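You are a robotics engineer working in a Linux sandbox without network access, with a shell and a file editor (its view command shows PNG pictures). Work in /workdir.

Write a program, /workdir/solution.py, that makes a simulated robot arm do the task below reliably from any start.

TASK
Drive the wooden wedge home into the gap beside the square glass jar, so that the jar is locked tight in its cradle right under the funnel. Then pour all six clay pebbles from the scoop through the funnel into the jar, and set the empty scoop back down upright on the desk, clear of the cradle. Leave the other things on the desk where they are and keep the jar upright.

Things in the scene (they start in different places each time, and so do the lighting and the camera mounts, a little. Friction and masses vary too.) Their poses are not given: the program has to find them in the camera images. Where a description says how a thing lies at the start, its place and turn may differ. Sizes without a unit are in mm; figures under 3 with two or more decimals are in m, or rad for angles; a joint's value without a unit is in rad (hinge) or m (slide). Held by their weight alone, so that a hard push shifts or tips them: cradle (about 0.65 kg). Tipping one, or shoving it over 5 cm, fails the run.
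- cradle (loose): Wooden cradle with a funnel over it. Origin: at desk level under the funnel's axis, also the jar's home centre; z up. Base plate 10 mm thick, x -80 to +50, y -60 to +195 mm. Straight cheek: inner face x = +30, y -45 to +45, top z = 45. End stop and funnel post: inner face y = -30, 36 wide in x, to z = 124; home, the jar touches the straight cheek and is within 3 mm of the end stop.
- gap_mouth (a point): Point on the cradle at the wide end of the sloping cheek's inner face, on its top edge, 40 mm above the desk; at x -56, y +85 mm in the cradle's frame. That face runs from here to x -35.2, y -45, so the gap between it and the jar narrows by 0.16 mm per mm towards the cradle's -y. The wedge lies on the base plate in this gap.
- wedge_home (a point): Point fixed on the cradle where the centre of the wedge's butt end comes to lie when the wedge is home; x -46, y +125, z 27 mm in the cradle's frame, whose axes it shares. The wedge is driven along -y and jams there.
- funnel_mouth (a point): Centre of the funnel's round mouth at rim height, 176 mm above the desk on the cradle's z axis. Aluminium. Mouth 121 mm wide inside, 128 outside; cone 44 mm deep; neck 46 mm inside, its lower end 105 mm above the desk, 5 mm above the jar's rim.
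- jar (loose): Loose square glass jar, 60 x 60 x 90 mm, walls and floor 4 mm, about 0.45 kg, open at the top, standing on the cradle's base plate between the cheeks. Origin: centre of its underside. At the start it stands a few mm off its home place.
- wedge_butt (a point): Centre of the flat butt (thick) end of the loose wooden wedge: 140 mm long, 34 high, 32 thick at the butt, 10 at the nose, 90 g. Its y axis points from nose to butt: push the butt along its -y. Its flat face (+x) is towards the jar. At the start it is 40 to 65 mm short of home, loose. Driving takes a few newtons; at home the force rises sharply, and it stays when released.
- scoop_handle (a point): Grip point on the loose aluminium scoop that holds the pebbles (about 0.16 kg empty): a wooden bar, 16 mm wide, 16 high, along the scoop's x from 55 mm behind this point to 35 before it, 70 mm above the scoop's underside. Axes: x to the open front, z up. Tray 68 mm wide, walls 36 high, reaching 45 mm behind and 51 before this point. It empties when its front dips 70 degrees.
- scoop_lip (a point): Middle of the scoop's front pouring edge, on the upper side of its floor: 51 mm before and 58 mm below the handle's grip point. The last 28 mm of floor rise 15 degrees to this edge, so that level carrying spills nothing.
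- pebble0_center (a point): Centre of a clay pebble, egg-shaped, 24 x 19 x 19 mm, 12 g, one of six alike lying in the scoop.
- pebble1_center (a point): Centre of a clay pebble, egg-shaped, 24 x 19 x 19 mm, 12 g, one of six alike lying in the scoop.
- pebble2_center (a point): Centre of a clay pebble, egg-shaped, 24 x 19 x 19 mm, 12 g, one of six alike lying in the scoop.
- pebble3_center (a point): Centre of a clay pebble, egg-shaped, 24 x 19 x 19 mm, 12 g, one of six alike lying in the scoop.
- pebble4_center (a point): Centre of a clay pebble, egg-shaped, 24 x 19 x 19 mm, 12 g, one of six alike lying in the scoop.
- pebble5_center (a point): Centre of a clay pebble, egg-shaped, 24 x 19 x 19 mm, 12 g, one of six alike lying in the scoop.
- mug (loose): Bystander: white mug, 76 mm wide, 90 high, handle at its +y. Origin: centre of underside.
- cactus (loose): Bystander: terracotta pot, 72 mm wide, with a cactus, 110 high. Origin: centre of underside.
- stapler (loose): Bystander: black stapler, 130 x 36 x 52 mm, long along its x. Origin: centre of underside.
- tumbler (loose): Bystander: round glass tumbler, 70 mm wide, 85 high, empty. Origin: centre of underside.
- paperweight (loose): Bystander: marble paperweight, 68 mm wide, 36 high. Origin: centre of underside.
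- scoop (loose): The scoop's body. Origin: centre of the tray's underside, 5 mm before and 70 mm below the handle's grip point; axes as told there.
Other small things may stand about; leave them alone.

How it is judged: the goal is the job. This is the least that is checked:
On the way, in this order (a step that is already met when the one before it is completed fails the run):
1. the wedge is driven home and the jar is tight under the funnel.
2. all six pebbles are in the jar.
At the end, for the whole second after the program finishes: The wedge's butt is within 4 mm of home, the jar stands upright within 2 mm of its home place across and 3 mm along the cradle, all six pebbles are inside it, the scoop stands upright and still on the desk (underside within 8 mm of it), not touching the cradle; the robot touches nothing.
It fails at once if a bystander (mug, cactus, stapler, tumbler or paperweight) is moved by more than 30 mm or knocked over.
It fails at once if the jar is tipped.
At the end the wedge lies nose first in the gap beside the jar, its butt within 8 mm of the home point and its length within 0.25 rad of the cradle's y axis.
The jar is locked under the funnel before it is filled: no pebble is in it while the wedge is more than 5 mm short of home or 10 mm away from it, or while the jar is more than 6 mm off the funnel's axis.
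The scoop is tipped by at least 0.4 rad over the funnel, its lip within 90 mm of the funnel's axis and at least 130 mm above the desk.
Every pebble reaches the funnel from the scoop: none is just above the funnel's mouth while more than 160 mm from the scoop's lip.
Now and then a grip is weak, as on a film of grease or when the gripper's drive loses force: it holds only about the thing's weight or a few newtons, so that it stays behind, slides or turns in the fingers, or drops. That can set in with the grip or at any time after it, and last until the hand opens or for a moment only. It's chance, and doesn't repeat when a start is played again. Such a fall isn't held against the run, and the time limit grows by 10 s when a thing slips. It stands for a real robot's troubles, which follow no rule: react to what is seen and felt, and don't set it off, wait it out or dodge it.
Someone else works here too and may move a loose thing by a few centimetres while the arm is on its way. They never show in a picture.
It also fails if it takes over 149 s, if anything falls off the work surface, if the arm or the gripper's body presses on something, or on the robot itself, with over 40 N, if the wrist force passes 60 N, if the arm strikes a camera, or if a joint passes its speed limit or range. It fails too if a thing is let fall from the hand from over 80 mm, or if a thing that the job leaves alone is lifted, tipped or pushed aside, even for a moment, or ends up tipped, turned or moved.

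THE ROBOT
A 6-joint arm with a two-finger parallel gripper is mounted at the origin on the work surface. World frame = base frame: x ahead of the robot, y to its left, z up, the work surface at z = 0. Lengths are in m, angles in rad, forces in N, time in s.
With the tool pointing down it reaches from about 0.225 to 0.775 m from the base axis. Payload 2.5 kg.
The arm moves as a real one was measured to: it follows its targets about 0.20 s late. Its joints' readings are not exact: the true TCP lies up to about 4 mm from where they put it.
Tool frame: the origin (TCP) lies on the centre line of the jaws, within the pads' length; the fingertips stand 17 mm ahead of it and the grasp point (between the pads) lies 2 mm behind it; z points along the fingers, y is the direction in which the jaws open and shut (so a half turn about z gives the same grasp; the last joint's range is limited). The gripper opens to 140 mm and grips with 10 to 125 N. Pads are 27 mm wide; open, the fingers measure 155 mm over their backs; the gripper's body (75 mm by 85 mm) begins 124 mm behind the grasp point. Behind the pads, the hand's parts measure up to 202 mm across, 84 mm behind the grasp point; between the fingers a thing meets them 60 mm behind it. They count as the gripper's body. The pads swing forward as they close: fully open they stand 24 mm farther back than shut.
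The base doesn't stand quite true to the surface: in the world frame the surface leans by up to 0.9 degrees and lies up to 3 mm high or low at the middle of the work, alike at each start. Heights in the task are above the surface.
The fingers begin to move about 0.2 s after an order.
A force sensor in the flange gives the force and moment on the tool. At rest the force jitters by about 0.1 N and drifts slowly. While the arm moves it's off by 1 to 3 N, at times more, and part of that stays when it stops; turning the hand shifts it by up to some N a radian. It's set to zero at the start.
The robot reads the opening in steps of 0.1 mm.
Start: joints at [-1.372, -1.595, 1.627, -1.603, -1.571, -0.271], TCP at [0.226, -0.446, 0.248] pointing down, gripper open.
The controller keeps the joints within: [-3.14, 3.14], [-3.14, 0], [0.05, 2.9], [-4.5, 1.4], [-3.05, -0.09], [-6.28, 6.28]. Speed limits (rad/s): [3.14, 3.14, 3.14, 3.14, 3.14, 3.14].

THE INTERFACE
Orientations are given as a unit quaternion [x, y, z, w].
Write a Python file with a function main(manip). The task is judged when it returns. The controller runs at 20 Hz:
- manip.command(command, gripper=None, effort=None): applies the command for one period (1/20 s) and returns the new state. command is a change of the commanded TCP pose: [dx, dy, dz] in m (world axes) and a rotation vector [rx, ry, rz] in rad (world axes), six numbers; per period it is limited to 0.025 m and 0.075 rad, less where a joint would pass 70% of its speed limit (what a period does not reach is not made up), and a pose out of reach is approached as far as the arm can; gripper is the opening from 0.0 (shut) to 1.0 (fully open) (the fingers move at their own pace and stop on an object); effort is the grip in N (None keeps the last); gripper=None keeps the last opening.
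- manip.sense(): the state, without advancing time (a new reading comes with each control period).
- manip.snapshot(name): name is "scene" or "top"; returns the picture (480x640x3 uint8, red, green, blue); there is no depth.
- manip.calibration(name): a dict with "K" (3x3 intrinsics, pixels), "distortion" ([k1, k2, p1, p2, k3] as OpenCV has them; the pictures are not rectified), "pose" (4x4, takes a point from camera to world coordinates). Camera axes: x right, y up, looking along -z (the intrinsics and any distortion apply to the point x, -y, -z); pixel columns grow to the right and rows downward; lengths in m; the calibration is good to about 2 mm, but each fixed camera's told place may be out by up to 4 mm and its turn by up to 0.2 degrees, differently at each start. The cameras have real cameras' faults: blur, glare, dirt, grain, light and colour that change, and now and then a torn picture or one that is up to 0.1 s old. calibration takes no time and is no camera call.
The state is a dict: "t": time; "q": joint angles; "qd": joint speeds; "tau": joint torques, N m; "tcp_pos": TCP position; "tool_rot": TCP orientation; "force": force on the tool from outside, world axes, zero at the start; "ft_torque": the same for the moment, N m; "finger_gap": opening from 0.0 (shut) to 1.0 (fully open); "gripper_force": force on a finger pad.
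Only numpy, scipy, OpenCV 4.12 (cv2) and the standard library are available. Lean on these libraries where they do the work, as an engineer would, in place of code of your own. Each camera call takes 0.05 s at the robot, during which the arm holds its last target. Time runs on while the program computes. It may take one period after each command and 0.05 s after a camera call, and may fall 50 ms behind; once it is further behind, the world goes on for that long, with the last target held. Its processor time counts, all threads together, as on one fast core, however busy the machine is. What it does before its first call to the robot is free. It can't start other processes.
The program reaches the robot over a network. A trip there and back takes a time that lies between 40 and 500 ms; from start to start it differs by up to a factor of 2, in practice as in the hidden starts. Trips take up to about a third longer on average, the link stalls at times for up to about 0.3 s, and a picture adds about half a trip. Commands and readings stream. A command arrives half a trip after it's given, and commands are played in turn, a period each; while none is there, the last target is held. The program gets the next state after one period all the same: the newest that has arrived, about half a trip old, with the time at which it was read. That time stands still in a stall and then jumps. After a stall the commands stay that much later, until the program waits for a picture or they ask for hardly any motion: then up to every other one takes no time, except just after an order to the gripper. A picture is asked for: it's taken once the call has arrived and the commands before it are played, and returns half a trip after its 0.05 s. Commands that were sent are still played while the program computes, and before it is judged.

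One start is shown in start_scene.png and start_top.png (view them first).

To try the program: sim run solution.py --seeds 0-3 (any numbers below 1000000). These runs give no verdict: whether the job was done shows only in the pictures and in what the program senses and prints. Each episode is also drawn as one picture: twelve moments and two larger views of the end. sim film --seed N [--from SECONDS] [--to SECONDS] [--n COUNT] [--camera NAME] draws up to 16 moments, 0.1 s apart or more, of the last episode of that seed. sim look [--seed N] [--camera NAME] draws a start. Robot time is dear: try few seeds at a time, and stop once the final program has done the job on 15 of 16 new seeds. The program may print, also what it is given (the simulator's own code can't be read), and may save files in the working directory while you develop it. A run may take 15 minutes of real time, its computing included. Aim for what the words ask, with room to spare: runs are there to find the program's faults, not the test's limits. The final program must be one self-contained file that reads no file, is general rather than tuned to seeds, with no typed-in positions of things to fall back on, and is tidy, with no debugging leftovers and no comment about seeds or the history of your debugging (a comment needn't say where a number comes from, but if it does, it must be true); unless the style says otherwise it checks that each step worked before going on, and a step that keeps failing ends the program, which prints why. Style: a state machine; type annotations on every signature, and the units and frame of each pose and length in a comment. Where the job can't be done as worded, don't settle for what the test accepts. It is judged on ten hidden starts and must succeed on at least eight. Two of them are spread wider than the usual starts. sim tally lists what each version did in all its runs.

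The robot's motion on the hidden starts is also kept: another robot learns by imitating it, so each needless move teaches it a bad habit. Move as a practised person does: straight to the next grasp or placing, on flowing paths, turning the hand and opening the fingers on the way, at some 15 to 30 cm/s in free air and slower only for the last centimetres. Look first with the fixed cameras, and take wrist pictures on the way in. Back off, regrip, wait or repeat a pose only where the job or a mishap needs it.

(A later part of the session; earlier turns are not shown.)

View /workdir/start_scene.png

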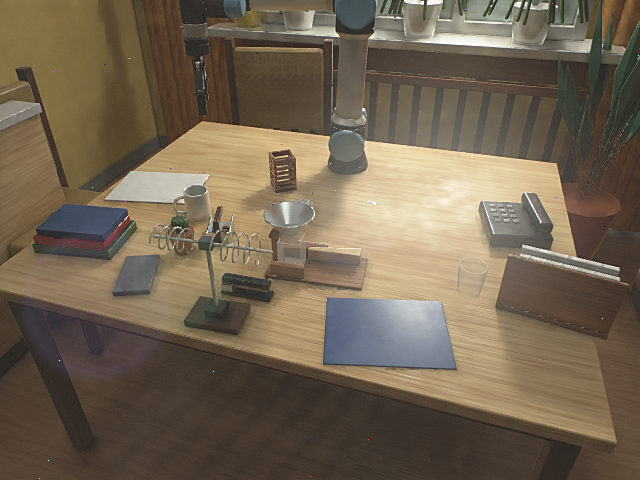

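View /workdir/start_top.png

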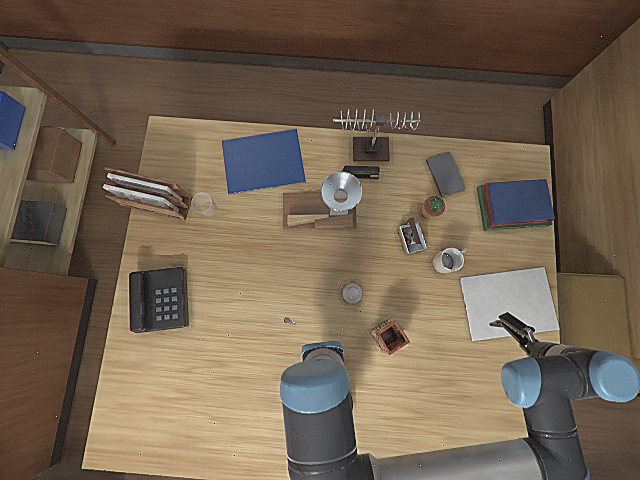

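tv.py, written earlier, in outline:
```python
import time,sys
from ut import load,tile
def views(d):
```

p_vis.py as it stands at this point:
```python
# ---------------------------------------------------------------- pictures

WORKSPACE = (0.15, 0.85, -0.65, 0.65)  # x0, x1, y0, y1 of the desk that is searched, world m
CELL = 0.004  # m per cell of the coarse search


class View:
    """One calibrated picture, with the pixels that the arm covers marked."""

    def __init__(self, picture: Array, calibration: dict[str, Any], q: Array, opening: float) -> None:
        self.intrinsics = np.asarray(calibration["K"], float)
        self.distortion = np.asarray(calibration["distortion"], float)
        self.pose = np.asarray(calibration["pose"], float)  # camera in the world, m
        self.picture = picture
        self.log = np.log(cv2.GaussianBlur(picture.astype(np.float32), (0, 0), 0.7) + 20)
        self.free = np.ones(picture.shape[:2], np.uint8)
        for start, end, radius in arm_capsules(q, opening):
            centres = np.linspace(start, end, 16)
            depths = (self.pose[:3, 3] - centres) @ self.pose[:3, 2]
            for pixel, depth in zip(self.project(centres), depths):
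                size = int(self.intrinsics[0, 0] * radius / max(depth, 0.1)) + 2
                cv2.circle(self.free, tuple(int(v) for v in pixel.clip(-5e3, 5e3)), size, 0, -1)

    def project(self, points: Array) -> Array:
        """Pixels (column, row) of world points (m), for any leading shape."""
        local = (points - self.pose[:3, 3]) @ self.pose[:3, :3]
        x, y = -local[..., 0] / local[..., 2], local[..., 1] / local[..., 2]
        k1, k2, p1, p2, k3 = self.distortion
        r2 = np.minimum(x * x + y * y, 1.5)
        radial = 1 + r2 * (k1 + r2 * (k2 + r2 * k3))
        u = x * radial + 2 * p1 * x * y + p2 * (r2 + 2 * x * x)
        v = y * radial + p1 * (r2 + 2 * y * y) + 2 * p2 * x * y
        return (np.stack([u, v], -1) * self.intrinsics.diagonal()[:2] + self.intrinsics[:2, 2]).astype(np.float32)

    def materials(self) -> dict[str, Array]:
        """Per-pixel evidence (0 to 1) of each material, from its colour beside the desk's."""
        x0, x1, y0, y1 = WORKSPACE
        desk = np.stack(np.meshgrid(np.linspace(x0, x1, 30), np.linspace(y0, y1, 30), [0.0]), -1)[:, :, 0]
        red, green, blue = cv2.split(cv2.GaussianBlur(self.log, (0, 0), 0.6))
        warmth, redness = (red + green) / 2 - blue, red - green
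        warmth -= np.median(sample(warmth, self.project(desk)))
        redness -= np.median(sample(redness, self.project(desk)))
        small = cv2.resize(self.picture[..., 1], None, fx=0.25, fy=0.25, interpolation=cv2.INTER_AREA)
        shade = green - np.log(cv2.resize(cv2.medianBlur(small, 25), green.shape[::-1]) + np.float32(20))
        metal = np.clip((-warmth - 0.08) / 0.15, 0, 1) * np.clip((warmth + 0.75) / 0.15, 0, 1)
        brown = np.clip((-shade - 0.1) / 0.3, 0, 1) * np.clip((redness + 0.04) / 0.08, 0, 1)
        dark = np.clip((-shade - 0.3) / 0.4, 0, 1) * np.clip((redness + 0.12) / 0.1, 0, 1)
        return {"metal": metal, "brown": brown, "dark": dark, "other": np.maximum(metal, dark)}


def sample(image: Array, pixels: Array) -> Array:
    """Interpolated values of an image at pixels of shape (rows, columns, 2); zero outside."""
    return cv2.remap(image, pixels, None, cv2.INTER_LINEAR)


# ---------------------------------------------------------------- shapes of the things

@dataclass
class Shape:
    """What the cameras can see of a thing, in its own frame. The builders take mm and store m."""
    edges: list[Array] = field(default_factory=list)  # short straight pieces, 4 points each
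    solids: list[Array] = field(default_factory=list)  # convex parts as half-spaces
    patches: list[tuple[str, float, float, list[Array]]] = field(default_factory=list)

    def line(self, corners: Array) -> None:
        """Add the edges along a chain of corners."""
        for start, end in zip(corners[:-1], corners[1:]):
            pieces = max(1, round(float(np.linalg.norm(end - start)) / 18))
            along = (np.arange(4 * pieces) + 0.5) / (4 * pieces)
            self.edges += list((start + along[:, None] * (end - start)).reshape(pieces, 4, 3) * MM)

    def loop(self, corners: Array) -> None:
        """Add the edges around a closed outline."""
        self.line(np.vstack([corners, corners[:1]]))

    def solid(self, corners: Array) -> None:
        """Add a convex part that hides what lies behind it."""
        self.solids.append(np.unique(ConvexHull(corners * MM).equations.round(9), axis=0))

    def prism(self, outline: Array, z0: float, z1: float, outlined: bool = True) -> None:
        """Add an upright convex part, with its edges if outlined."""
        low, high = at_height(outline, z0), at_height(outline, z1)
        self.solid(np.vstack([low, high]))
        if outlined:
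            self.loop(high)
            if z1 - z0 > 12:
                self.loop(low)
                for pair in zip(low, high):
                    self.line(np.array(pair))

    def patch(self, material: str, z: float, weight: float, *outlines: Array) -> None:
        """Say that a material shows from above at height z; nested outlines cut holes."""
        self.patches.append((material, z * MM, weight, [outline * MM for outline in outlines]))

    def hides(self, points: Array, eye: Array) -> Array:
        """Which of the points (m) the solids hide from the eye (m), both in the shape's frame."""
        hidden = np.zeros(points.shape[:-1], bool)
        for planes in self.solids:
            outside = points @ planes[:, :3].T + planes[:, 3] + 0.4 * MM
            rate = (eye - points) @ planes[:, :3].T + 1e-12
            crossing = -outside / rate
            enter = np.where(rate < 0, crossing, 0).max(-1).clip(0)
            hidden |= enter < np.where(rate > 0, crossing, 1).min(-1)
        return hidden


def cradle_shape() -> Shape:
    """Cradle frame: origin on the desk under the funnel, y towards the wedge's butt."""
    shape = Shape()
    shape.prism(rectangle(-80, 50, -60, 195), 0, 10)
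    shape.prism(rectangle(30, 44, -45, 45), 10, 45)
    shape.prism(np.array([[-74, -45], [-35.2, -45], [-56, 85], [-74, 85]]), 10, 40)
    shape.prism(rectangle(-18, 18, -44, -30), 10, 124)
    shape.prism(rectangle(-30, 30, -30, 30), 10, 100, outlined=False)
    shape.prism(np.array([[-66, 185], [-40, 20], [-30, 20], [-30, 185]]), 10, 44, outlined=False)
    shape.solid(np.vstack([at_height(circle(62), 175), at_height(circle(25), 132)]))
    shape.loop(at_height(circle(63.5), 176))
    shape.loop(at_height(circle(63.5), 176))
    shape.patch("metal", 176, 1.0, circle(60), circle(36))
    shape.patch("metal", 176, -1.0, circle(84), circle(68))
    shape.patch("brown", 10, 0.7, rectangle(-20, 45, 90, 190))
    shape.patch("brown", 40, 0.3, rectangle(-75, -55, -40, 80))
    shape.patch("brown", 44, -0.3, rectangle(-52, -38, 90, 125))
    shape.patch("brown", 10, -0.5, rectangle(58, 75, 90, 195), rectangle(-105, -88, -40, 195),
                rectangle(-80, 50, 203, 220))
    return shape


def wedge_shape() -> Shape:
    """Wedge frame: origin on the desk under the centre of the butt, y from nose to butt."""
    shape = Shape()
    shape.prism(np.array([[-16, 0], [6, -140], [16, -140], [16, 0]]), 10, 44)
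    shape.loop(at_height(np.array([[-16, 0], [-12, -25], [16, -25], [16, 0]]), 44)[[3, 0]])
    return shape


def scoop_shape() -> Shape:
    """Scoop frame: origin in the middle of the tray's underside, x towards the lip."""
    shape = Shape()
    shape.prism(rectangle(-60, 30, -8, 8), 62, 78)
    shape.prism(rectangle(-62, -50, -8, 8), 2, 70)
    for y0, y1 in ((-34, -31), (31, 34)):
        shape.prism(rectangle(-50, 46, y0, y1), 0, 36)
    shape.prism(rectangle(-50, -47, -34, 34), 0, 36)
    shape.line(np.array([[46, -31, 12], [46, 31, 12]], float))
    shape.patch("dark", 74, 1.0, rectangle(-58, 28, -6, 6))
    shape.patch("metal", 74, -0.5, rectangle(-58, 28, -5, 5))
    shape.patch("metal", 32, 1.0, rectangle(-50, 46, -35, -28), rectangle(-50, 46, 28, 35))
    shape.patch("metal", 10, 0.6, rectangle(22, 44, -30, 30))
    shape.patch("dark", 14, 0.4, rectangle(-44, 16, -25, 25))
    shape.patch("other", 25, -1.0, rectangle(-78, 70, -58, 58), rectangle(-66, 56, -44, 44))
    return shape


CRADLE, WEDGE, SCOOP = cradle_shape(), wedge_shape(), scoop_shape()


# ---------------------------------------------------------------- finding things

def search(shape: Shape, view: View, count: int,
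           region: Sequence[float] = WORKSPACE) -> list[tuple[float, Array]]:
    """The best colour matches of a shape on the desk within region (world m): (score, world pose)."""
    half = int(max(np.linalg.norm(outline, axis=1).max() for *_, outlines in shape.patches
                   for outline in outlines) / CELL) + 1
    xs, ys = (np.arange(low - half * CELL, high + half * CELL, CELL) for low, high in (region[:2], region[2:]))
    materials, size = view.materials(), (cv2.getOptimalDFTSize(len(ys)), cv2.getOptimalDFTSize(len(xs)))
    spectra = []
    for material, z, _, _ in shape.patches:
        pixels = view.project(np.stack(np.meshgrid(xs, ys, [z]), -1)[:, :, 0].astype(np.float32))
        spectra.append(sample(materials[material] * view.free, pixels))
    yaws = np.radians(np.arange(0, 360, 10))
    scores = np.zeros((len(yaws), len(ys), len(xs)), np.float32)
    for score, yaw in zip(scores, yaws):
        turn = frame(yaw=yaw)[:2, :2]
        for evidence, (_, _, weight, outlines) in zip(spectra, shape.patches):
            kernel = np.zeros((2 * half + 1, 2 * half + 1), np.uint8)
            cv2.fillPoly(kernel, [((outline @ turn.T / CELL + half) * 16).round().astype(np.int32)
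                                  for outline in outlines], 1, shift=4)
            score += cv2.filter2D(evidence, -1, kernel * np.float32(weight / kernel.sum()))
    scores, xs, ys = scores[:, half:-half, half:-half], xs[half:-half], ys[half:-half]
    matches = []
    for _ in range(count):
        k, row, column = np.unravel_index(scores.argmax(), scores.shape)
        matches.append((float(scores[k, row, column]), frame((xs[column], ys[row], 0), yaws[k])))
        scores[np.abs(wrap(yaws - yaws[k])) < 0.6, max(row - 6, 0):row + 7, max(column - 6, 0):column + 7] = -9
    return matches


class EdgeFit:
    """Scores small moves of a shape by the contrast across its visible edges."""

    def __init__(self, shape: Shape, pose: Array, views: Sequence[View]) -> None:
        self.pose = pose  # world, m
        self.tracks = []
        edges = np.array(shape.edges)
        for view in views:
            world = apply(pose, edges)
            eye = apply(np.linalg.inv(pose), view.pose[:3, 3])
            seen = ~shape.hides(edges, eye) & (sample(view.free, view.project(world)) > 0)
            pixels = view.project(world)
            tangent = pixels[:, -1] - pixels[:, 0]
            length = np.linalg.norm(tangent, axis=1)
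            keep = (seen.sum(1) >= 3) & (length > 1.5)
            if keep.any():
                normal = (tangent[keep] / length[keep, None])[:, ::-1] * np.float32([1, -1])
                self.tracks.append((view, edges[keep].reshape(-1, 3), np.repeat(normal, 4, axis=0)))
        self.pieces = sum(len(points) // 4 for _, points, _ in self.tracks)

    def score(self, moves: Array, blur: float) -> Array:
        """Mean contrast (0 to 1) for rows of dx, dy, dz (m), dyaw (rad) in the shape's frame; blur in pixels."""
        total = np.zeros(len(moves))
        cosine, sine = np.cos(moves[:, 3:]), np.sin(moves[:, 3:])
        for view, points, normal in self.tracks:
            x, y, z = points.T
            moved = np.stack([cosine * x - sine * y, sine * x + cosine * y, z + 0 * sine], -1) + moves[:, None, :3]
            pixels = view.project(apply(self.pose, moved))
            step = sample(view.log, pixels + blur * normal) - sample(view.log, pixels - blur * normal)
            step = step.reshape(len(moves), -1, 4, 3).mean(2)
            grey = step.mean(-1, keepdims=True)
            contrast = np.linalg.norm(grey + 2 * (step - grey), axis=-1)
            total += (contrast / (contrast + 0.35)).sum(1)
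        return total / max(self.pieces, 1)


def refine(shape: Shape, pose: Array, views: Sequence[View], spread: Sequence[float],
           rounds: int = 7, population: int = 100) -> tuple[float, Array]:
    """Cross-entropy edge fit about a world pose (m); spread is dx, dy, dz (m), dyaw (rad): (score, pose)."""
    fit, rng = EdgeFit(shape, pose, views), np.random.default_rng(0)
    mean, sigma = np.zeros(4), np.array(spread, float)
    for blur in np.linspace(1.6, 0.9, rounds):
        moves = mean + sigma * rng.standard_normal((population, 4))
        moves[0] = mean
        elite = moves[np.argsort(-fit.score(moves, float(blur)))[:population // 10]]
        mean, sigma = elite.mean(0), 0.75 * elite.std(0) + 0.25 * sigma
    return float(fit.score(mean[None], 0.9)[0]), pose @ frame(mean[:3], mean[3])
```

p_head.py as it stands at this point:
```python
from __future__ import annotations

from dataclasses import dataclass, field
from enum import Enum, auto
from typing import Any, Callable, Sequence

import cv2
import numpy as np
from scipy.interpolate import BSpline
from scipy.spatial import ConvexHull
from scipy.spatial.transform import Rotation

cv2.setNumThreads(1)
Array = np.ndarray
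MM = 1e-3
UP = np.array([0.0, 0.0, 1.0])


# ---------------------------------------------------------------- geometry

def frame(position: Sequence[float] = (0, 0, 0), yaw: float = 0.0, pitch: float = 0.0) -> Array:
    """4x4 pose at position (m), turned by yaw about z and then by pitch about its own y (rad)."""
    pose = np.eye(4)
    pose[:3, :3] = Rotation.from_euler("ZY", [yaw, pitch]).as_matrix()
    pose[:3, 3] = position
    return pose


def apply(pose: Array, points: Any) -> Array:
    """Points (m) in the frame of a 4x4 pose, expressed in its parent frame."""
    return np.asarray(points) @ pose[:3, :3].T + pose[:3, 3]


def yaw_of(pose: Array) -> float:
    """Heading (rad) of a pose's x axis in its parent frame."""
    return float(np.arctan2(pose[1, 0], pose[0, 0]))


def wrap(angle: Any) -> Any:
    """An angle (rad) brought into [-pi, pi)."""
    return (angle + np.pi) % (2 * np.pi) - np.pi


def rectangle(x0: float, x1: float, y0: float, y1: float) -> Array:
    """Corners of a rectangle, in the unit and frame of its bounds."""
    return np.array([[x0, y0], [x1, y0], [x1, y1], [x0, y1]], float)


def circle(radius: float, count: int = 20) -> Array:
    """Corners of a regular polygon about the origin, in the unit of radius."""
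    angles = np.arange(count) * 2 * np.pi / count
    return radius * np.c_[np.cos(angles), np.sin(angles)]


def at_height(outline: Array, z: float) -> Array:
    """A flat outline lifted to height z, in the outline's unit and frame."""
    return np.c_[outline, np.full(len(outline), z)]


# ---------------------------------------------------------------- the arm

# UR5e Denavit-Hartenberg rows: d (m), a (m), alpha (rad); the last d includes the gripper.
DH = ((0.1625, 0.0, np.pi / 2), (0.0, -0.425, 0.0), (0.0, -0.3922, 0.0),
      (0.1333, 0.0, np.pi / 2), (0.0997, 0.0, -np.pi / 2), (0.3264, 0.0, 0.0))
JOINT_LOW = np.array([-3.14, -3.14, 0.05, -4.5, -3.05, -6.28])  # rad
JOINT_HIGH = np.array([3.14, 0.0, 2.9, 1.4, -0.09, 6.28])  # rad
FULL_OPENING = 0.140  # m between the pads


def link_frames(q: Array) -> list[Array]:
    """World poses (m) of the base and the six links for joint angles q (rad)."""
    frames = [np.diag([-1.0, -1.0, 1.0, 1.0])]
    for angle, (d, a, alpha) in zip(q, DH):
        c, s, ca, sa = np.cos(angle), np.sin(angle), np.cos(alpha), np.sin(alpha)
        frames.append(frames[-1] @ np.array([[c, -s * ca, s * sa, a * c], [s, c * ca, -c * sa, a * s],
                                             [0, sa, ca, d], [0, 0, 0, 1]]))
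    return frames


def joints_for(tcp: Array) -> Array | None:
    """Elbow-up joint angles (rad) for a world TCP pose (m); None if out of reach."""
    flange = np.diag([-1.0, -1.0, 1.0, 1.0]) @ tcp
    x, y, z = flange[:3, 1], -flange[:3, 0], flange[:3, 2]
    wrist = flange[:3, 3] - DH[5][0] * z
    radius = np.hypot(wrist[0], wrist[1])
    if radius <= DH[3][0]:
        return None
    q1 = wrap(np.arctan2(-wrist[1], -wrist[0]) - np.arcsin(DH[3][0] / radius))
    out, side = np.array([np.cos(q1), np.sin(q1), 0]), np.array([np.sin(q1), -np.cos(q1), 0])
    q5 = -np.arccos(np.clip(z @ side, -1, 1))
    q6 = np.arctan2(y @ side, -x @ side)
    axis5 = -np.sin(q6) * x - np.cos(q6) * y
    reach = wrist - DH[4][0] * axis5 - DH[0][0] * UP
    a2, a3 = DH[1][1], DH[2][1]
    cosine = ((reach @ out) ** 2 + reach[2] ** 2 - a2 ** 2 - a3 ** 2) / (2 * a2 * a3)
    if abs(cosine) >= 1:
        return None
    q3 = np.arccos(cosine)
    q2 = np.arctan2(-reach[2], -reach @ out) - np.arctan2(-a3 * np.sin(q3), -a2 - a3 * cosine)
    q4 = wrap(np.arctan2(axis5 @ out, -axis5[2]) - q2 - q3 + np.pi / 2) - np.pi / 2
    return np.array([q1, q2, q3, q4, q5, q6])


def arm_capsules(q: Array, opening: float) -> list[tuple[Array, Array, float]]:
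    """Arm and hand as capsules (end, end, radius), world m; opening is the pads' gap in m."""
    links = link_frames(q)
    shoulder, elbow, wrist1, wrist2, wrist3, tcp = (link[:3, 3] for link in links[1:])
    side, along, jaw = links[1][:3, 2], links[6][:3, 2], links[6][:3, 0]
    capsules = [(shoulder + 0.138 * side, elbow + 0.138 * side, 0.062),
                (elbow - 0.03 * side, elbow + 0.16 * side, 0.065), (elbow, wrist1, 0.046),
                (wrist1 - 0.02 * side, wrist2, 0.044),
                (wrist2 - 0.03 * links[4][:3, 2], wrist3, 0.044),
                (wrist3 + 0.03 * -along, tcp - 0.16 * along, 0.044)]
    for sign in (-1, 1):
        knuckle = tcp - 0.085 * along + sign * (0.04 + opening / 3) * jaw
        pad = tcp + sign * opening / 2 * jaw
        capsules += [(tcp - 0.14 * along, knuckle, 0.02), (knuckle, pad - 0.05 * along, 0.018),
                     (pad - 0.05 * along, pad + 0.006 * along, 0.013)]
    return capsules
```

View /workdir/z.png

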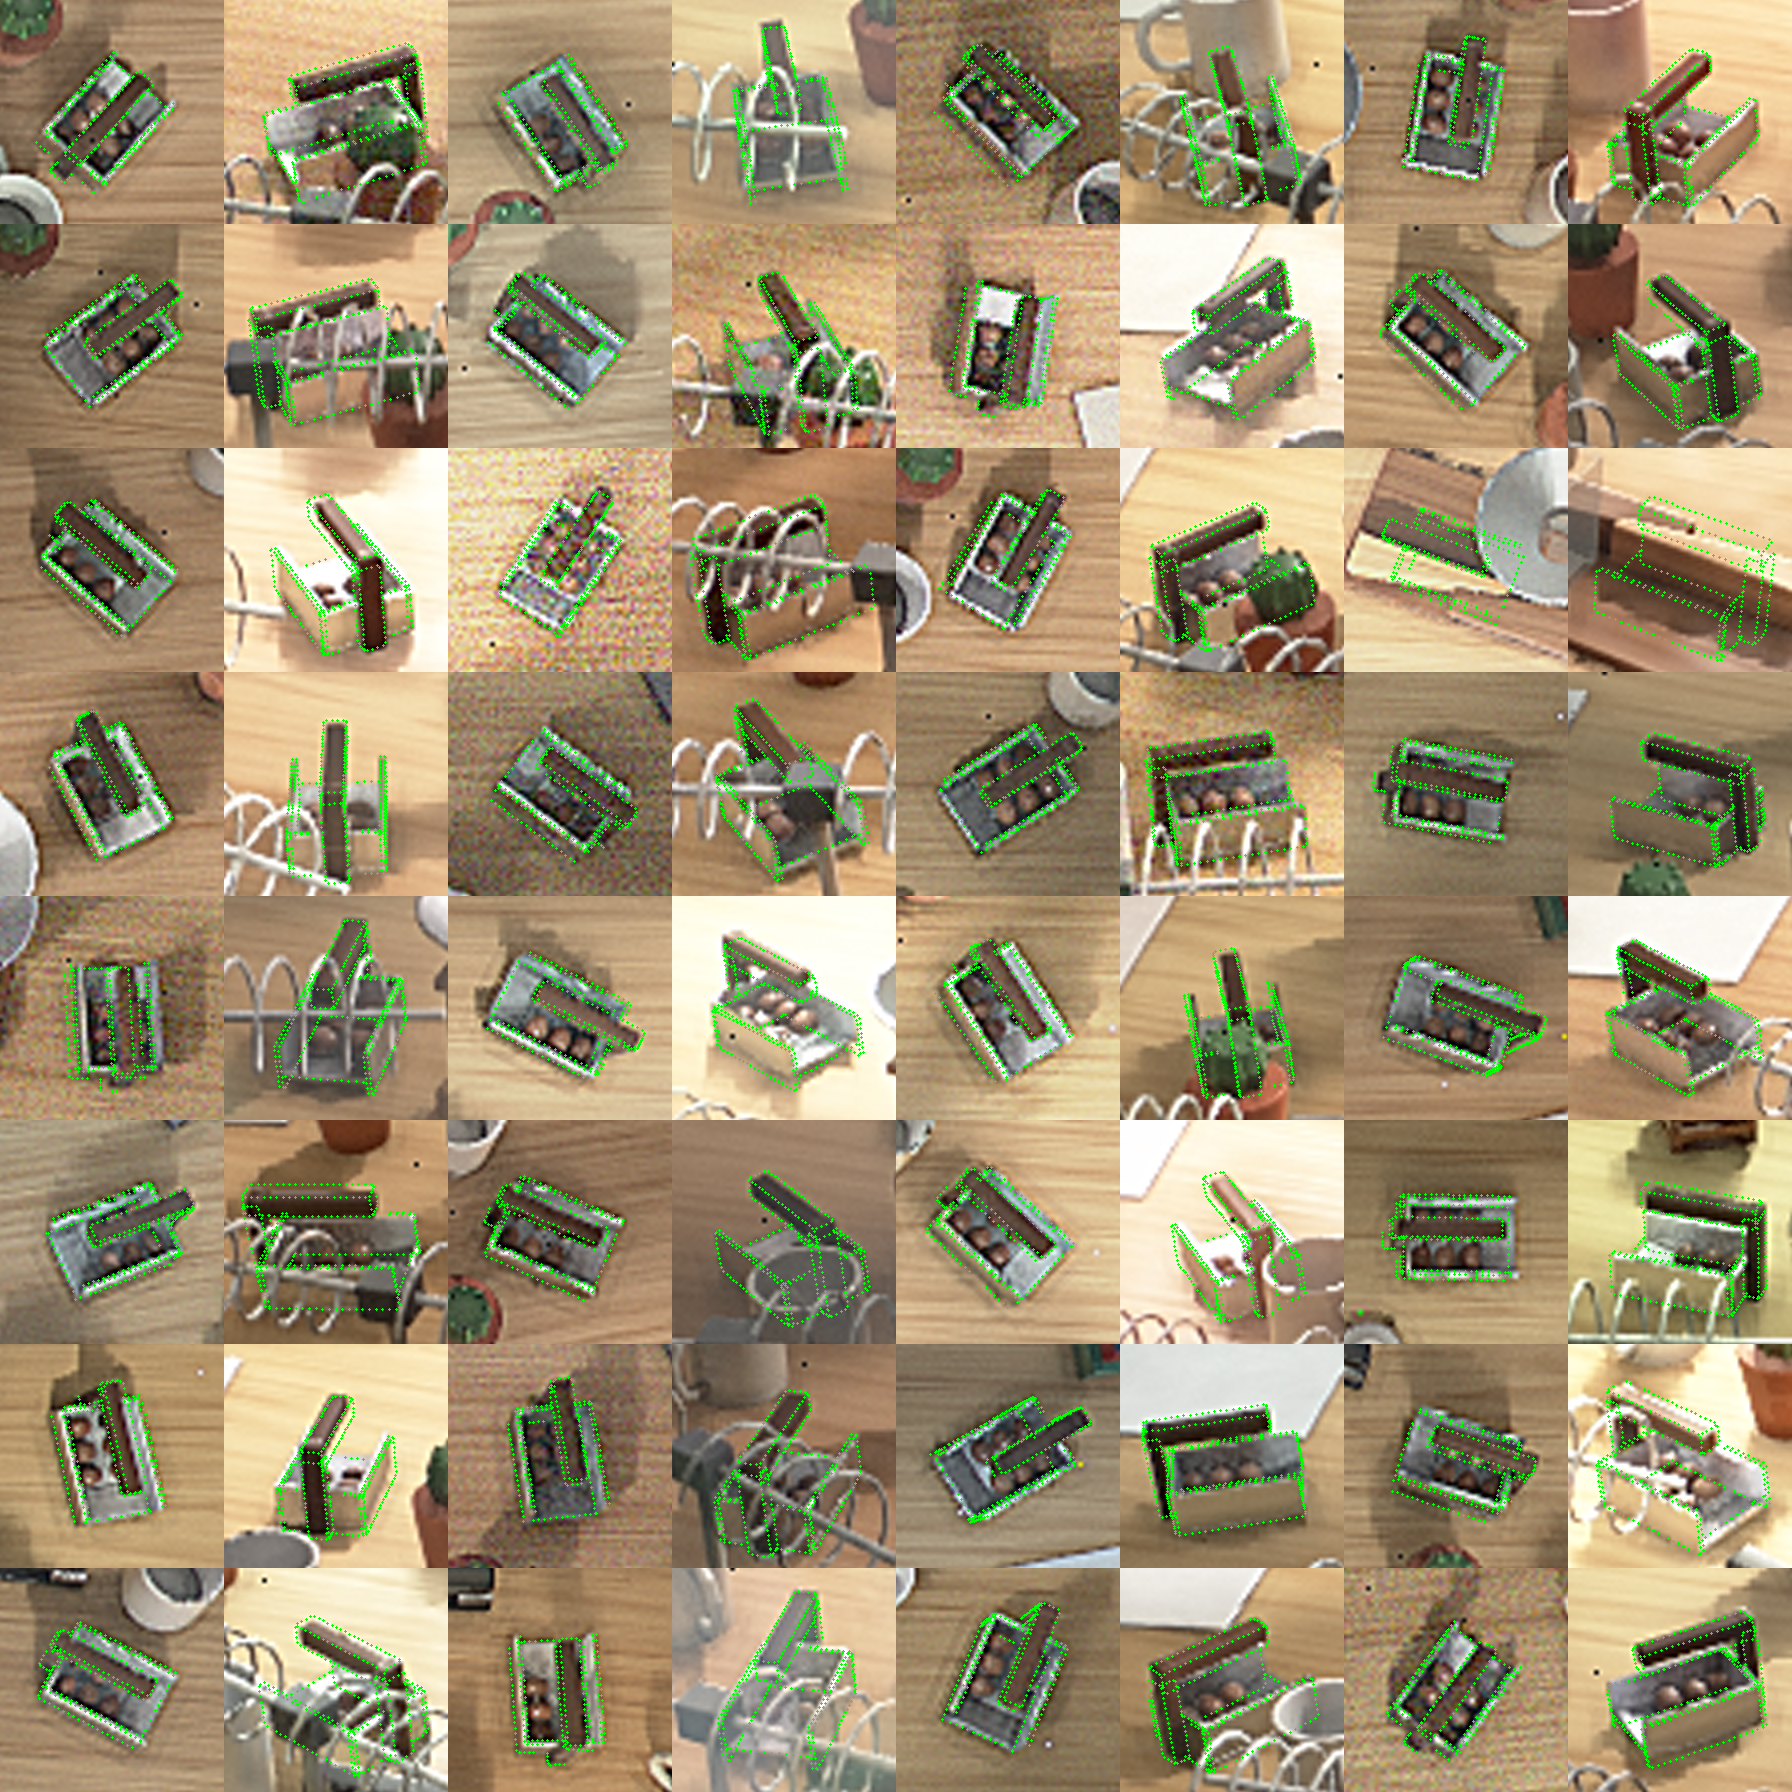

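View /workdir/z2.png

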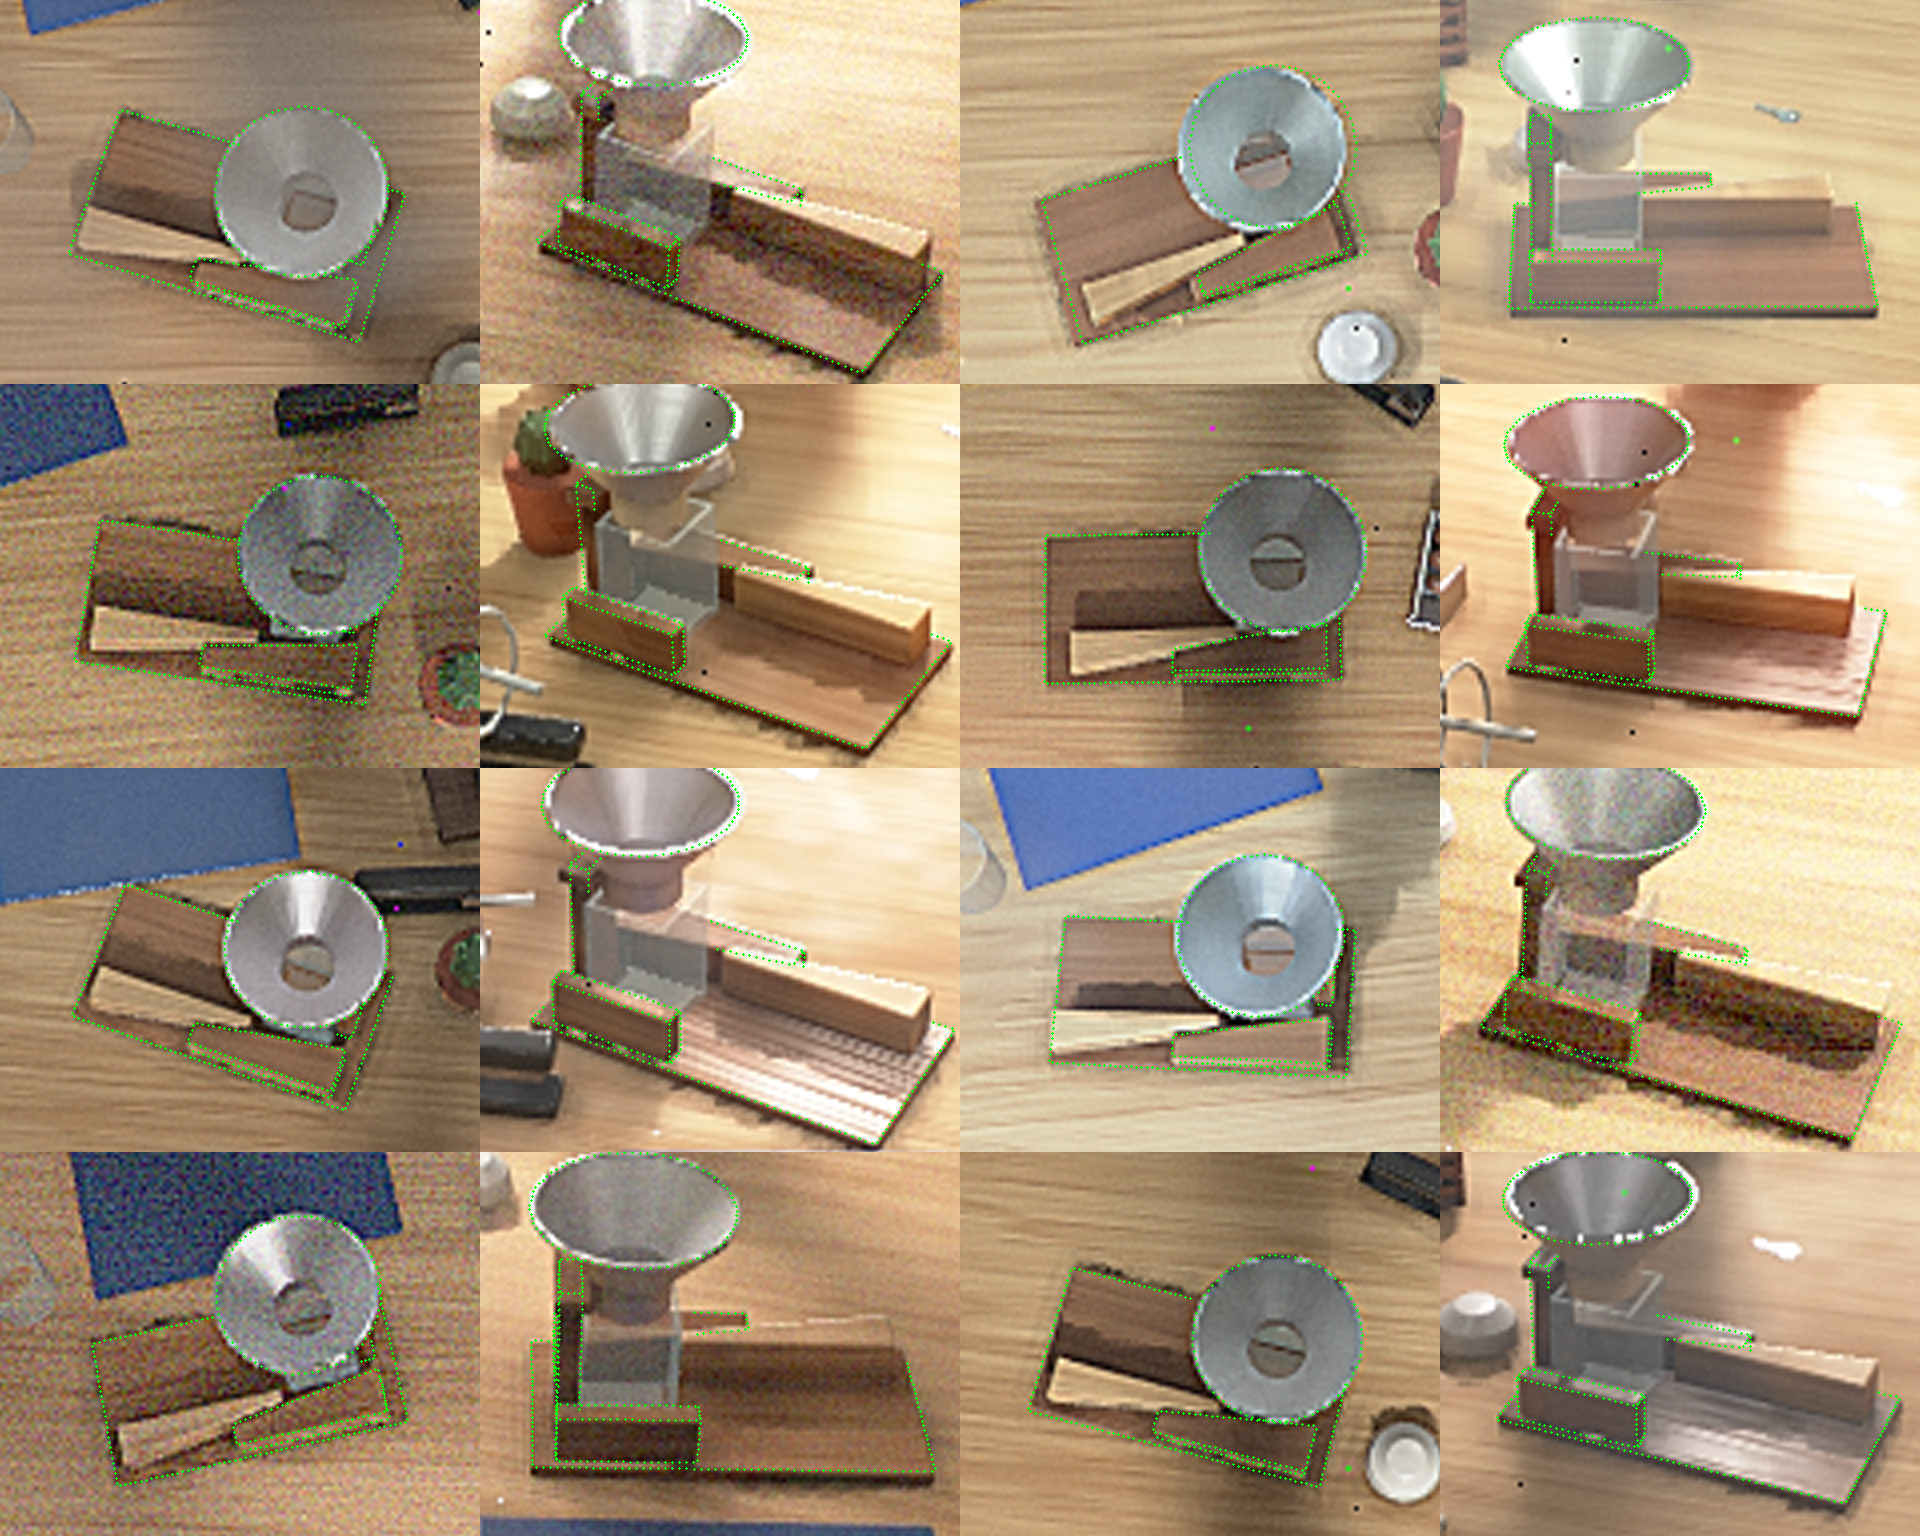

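```bash
cd /workdir; python3 - <<'E'
s=open('p_vis.py').read()
a=s.index('def search(');b=s.index('class EdgeFit')
s=s[:a]+'''class Finder:
    """Matches a shape's colour patches over the whole desk, at every heading."""

    YAWS = np.radians(np.arange(0, 360, 10))

    def __init__(self, shape: Shape, cell: float) -> None:
        """cell is the search grid's spacing in m."""
        self.shape = shape
        margin = max(np.abs(outline).max() for *_, outlines in shape.patches for outline in outlines) * 0.6
        self.xs, self.ys = (low - margin + cell * np.arange(fft.next_fast_len(int((high - low + 2 * margin) / cell), True))
                            for low, high in (WORKSPACE[:2], WORKSPACE[2:]))  # world m
        self.size = (len(self.ys), len(self.xs))
        centre = np.array(self.size[::-1]) // 2
        self.kernels = np.zeros((len(shape.patches), len(self.YAWS), len(self.ys), centre[0] + 1), np.complex64)
        for k, yaw in enumerate(self.YAWS):
            turn = frame(yaw=yaw)[:2, :2]
            for n, (_, _, weight, outlines) in enumerate(shape.patches):
                kernel = np.zeros(self.size, np.float32)
                cv2.fillPoly(kernel, [((outline @ turn.T / cell + centre) * 16).round().astype(np.int32)
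                                      for outline in outlines], 1, shift=4)
                self.kernels[n, k] = fft.rfft2(fft.ifftshift(kernel * weight / kernel.sum())).conj()

    def candidates(self, view: View, count: int, allowed: Callable[[Array], Array]) -> list[tuple[float, Array]]:
        """The best matches (score, world pose in m) among the places (x, y in world m) allowed."""
        places = np.stack(np.meshgrid(self.xs, self.ys), -1).astype(np.float32)
        spectrum = np.zeros_like(self.kernels[0])
        for kernels, (material, z, _, _) in zip(self.kernels, self.shape.patches):
            pixels = view.project(np.dstack([places, desk_height(places) + z]))
            spectrum += kernels * fft.rfft2(sample(view.materials[material] * view.free, pixels))
        x0, x1, y0, y1 = WORKSPACE
        valid = allowed(places) & (places > (x0, y0)).all(-1) & (places < (x1, y1)).all(-1)
        scores, places = fft.irfft2(spectrum, self.size)[:, valid], places[valid]
        matches = []
        for _ in range(count):
            k, n = np.unravel_index(scores.argmax(), scores.shape)
            matches.append((float(scores[k, n]), on_desk(places[n], self.YAWS[k])))
            scores[np.ix_(np.abs(wrap(self.YAWS - self.YAWS[k])) < 0.6,
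                          np.linalg.norm(places - places[n], axis=1) < 0.025)] = -np.inf
        return matches


'''+s[b:]
s=s.replace("CELL = 0.004  # m per cell of the coarse search\n",'''DESK_PLANE = (0.0, 0.0, 0.0)  # the desk's world z (m) = a x + b y + c


def desk_height(places: Any) -> Any:
    """World z (m) of the desk at places (x, y in world m)."""
    return np.asarray(places)[..., :2] @ DESK_PLANE[:2] + DESK_PLANE[2]


def on_desk(place: Array, yaw: float) -> Array:
    """World pose (m) of a thing standing on the desk at place (x, y in world m), turned by yaw (rad)."""
    return frame((place[0], place[1], desk_height(place)), yaw)
''')
s=s.replace("    def materials(self)","    @cached_property\n    def materials(self)")
s=s.replace("""    shape.prism(rectangle(30, 44,""","""    shape.line(at_height(rectangle(-80, 50, -60, 195), 0)[1:3])
    shape.prism(rectangle(30, 44,""")
open('p_vis.py','w').write(s)
s=open('p_head.py').read()
s=s.replace("from scipy.interpolate import BSpline","from scipy import fft").replace("from typing","from functools import cached_property\nfrom typing")
open('p_head.py','w').write(s)
E
cat > tv2.py <<'E'
from tv import *
t=time.process_time();FC,FS=Finder(CRADLE,.006),Finder(SCOOP,.004);print(time.process_time()-t,FS.kernels.nbytes/1e6)
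rows=[]
for s in range(32):
    d=load(s);V=views(d);t=time.process_time()
    c=FC.candidates(V[0],1,lambda p:p[...,0]>0);t1=time.process_time()
    sc=FS.candidates(V[0],4,lambda p:np.linalg.norm(p-c[0][1][:2,3],axis=-1)>.1);t2=time.process_time()
    out=[]
    rs=[(a+3*r[0],r[1]) for a,p in sc for r in [refine(SCOOP,p,V[:1],(.003,.003,0,.08))]]
    for sh,p in((CRADLE,c[0][1]),(SCOOP,max(rs,key=lambda r:r[0])[1])):
        a,pt=refine(sh,p,V[:1],(.004,.004,0,.06))
        b,ps=refine(sh,pt,V[1:],(.008,.005,0,.02),population=300)
        # triangulate
        h=.06 if sh is CRADLE else .04
        A=np.zeros((3,3));B=np.zeros(3)
        for v,pp in zip(V,(pt,ps)):
            x=apply(pp,[0,0,h]);u=x-v.pose[:3,3];u/=np.linalg.norm(u);M=np.eye(3)-np.outer(u,u);A+=M;B+=M@x
        x=np.linalg.solve(A,B)-[0,0,h];rows.append(x)
        out+=[round(a,2),round(b,2),((ps-pt)[:2,3]*1e3).round(1),round(np.degrees(wrap(yaw_of(ps)-yaw_of(pt))),1),(x*1e3).round()]
    print(s,*out,np.round(sorted([r[0] for r in rs])[::-1][:2],2),round(t1-t,2),round(t2-t1,2))
R=np.array(rows)
for r in(R,R[::2],R[1::2]):
    A=np.c_[r[:,:2],np.ones(len(r))];c=np.linalg.lstsq(A,r[:,2],rcond=None)[0];print(c,(A@c-r[:,2]).std(),r.mean(0))
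E
OMP_NUM_THREADS=1 python3 tv2.py
```

```text
0.24030605599999993 62.83008
0 0.43 0.55 [-13.6  -4. ] 0.9 [487. 155.   9.] 0.61 0.57 [-20.4  -3.8] -0.4 [ 569. -216.   13.] [3.59 3.13] 0.06 0.09
1 0.58 0.44 [11.4 -5.7] -0.2 [501.  71.  -6.] 0.59 0.46 [ 4.  -5.4] -2.6 [ 538. -137.   -2.] [3.34 2.85] 0.04 0.09
2 0.57 0.57 [0.7 6. ] -0.6 [572.  -4.  -1.] 0.58 0.47 [-5.7  0.6] 0.8 [ 602. -305.    3.] [3.44 2.88] 0.04 0.08
3 0.54 0.57 [ 1.9 -0.1] 0.7 [515.  -4.  -1.] 0.58 0.53 [-0.   5.3] -2.1 [ 528. -165.   -0.] [3.47 2.91] 0.05 0.08
4 0.54 0.54 [ 0.1 -2. ] -0.4 [591. 115.   0.] 0.55 0.47 [-7.2 -3.7] -1.8 [ 541. -115.    5.] [3.32 2.65] 0.04 0.08
5 0.54 0.58 [ 3.2 -2. ] 0.3 [557. 187.  -2.] 0.58 0.52 [-4.2 -3.2] -2.3 [ 576. -208.    3.] [3.62 2.96] 0.04 0.07
6 0.55 0.58 [8.2 0.1] -1.8 [621. 206.  -5.] 0.59 0.49 [-4.6 -2.3] -1.0 [ 474. -356.    3.] [3.59 3.12] 0.04 0.07
7 0.55 0.51 [-1.5  4.8] -0.0 [489.  71.   0.] 0.59 0.51 [-5.7  3.4] -0.1 [ 487. -216.    3.] [3.78 3.24] 0.05 0.08
8 0.55 0.54 [12.9  2.3] -0.0 [595. 252.  -8.] 0.63 0.52 [6.2 5.7] -1.4 [541. -82.  -4.] [4.1 3.3] 0.05 0.08
9 0.5 0.56 [-2.   1.5] -1.3 [619. 120.   1.] 0.58 0.53 [-4.2  3.7] -0.5 [ 654. -184.    2.] [3.35 2.8 ] 0.05 0.07
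10 0.52 0.54 [4.3 2.2] 1.2 [556.  42.  -3.] 0.63 0.56 [-4.2  5.1] -4.4 [ 501. -260.    2.] [3.86 3.29] 0.04 0.08
11 0.5 0.59 [ 6.9 -0.6] -0.1 [534. 167.  -4.] 0.5 0.51 [-0.5  1.2] 0.4 [ 604. -160.    0.] [2.59 2.15] 0.06 0.11
12 0.59 0.47 [8.7 0. ] -0.7 [480.  47.  -5.] 0.65 0.49 [1.2 0.4] -1.0 [558. -99.  -1.] [4.01 3.35] 0.05 0.09
13 0.54 0.59 [-1.3 -0.1] -1.1 [545.  32.   1.] 0.55 0.48 [-15.8  -1.9] 4.0 [ 651. -239.   10.] [3.08 2.64] 0.05 0.08
14 0.56 0.6 [ 9.  -1.9] -1.5 [479. 211.  -5.] 0.54 0.57 [2.  0.7] -2.7 [ 503. -136.   -1.] [3.44 2.83] 0.05 0.1
15 0.43 0.37 [ 7.6 -0.8] -2.3 [558.  82.  -4.] 0.58 0.5 [-3.1  0.7] -1.2 [ 413. -268.    2.] [3.59 2.99] 0.04 0.08
16 0.54 0.42 [9.6 8. ] -0.9 [607.   9.  -7.] 0.6 0.46 [ 5.4 13.3] 0.7 [ 568. -145.   -5.] [3.6  3.26] 0.04 0.08
17 0.53 0.5 [10.2 -4. ] -0.1 [590. -24.  -6.] 0.6 0.45 [11.  -2.1] -0.6 [ 438. -238.   -7.] [3.72 2.97] 0.04 0.08
18 0.44 0.36 [13.5  3.9] 0.3 [504. 175.  -8.] 0.6 0.53 [-0.5  3.3] -0.4 [ 476. -272.    0.] [3.63 2.98] 0.05 0.07
19 0.5 0.53 [ 4.9 -0.3] -0.5 [496. 257.  -3.] 0.57 0.54 [-17.5  -9.4] 0.6 [ 539. -391.   11.] [3.72 3.05] 0.05 0.1
20 0.52 0.59 [8.8 1.9] -0.2 [531. 230.  -6.] 0.59 0.51 [-12.3  -3.4] 0.2 [ 615. -270.    8.] [3.43 2.83] 0.04 0.08
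21 0.41 0.28 [ 0.9 -3.8] -1.5 [513. 107.  -0.] 0.58 0.34 [-13.2  -6.3] -2.7 [ 534. -214.    9.] [3.76 3.16] 0.05 0.08
22 0.57 0.56 [1.5 5.4] 0.5 [480. 211.  -2.] 0.56 0.42 [-2.9  3.2] -1.3 [ 508. -280.    2.] [3.89 3.05] 0.04 0.07
23 0.52 0.58 [0.  6.9] -1.6 [537. 185.  -1.] 0.62 0.59 [-10.    5.3] -3.5 [456. -94.   5.] [3.56 3.03] 0.05 0.08
24 0.58 0.51 [11.7 -5. ] -0.4 [470. 167.  -6.] 0.61 0.56 [ 2.9 -5.2] 1.2 [ 407. -271.   -1.] [3.98 3.27] 0.04 0.07
25 0.56 0.45 [9.4 0.3] -0.8 [463. 186.  -5.] 0.58 0.42 [-3.7 -4.1] -2.1 [ 626. -228.    3.] [3.6  2.84] 0.05 0.08
26 0.52 0.52 [14.2  4.9] 1.3 [644.  26.  -9.] 0.6 0.62 [-0.9  1.4] -0.2 [ 521. -416.    0.] [3.71 3.08] 0.05 0.08
27 0.53 0.48 [5.8 8. ] 0.8 [514. 109.  -4.] 0.56 0.45 [-4.   4.7] 1.2 [ 651. -156.    2.] [3.37 2.77] 0.04 0.09
28 0.55 0.57 [10.2  1.8] 2.2 [508.  44.  -6.] 0.58 0.47 [-5.6  1.1] -3.1 [ 581. -143.    3.] [3.34 2.94] 0.05 0.09
29 0.54 0.31 [8.6 0.2] -0.9 [550.  16.  -5.] 0.59 0.38 [1.4 0.2] -1.1 [ 612. -196.   -1.] [3.53 3.07] 0.05 0.1
30 0.57 0.53 [10.5  2.3] -0.8 [533. 217.  -7.] 0.58 0.49 [-7.  -2.7] -4.1 [ 538. -340.    4.] [3.42 2.72] 0.04 0.09
31 0.56 0.56 [-7.1 -5. ] -0.1 [532.  66.   5.] 0.61 0.57 [-13.2  -1.7] -3.7 [ 492. -197.    8.] [3.7  3.24] 0.04 0.09
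[ 0.00659959 -0.01558336 -0.00472473] 0.004106562817077991 [ 5.38655649e-01 -5.10241834e-02 -3.74698126e-04]
[-0.01497694 -0.00563967  0.00543241] 0.0037316019892500605 [ 0.5366146   0.11663156 -0.00326219]
[ 0.02072553 -0.01812088 -0.0126561 ] 0.004079271565694494 [ 0.5406967  -0.21867993  0.0025128 ]
```

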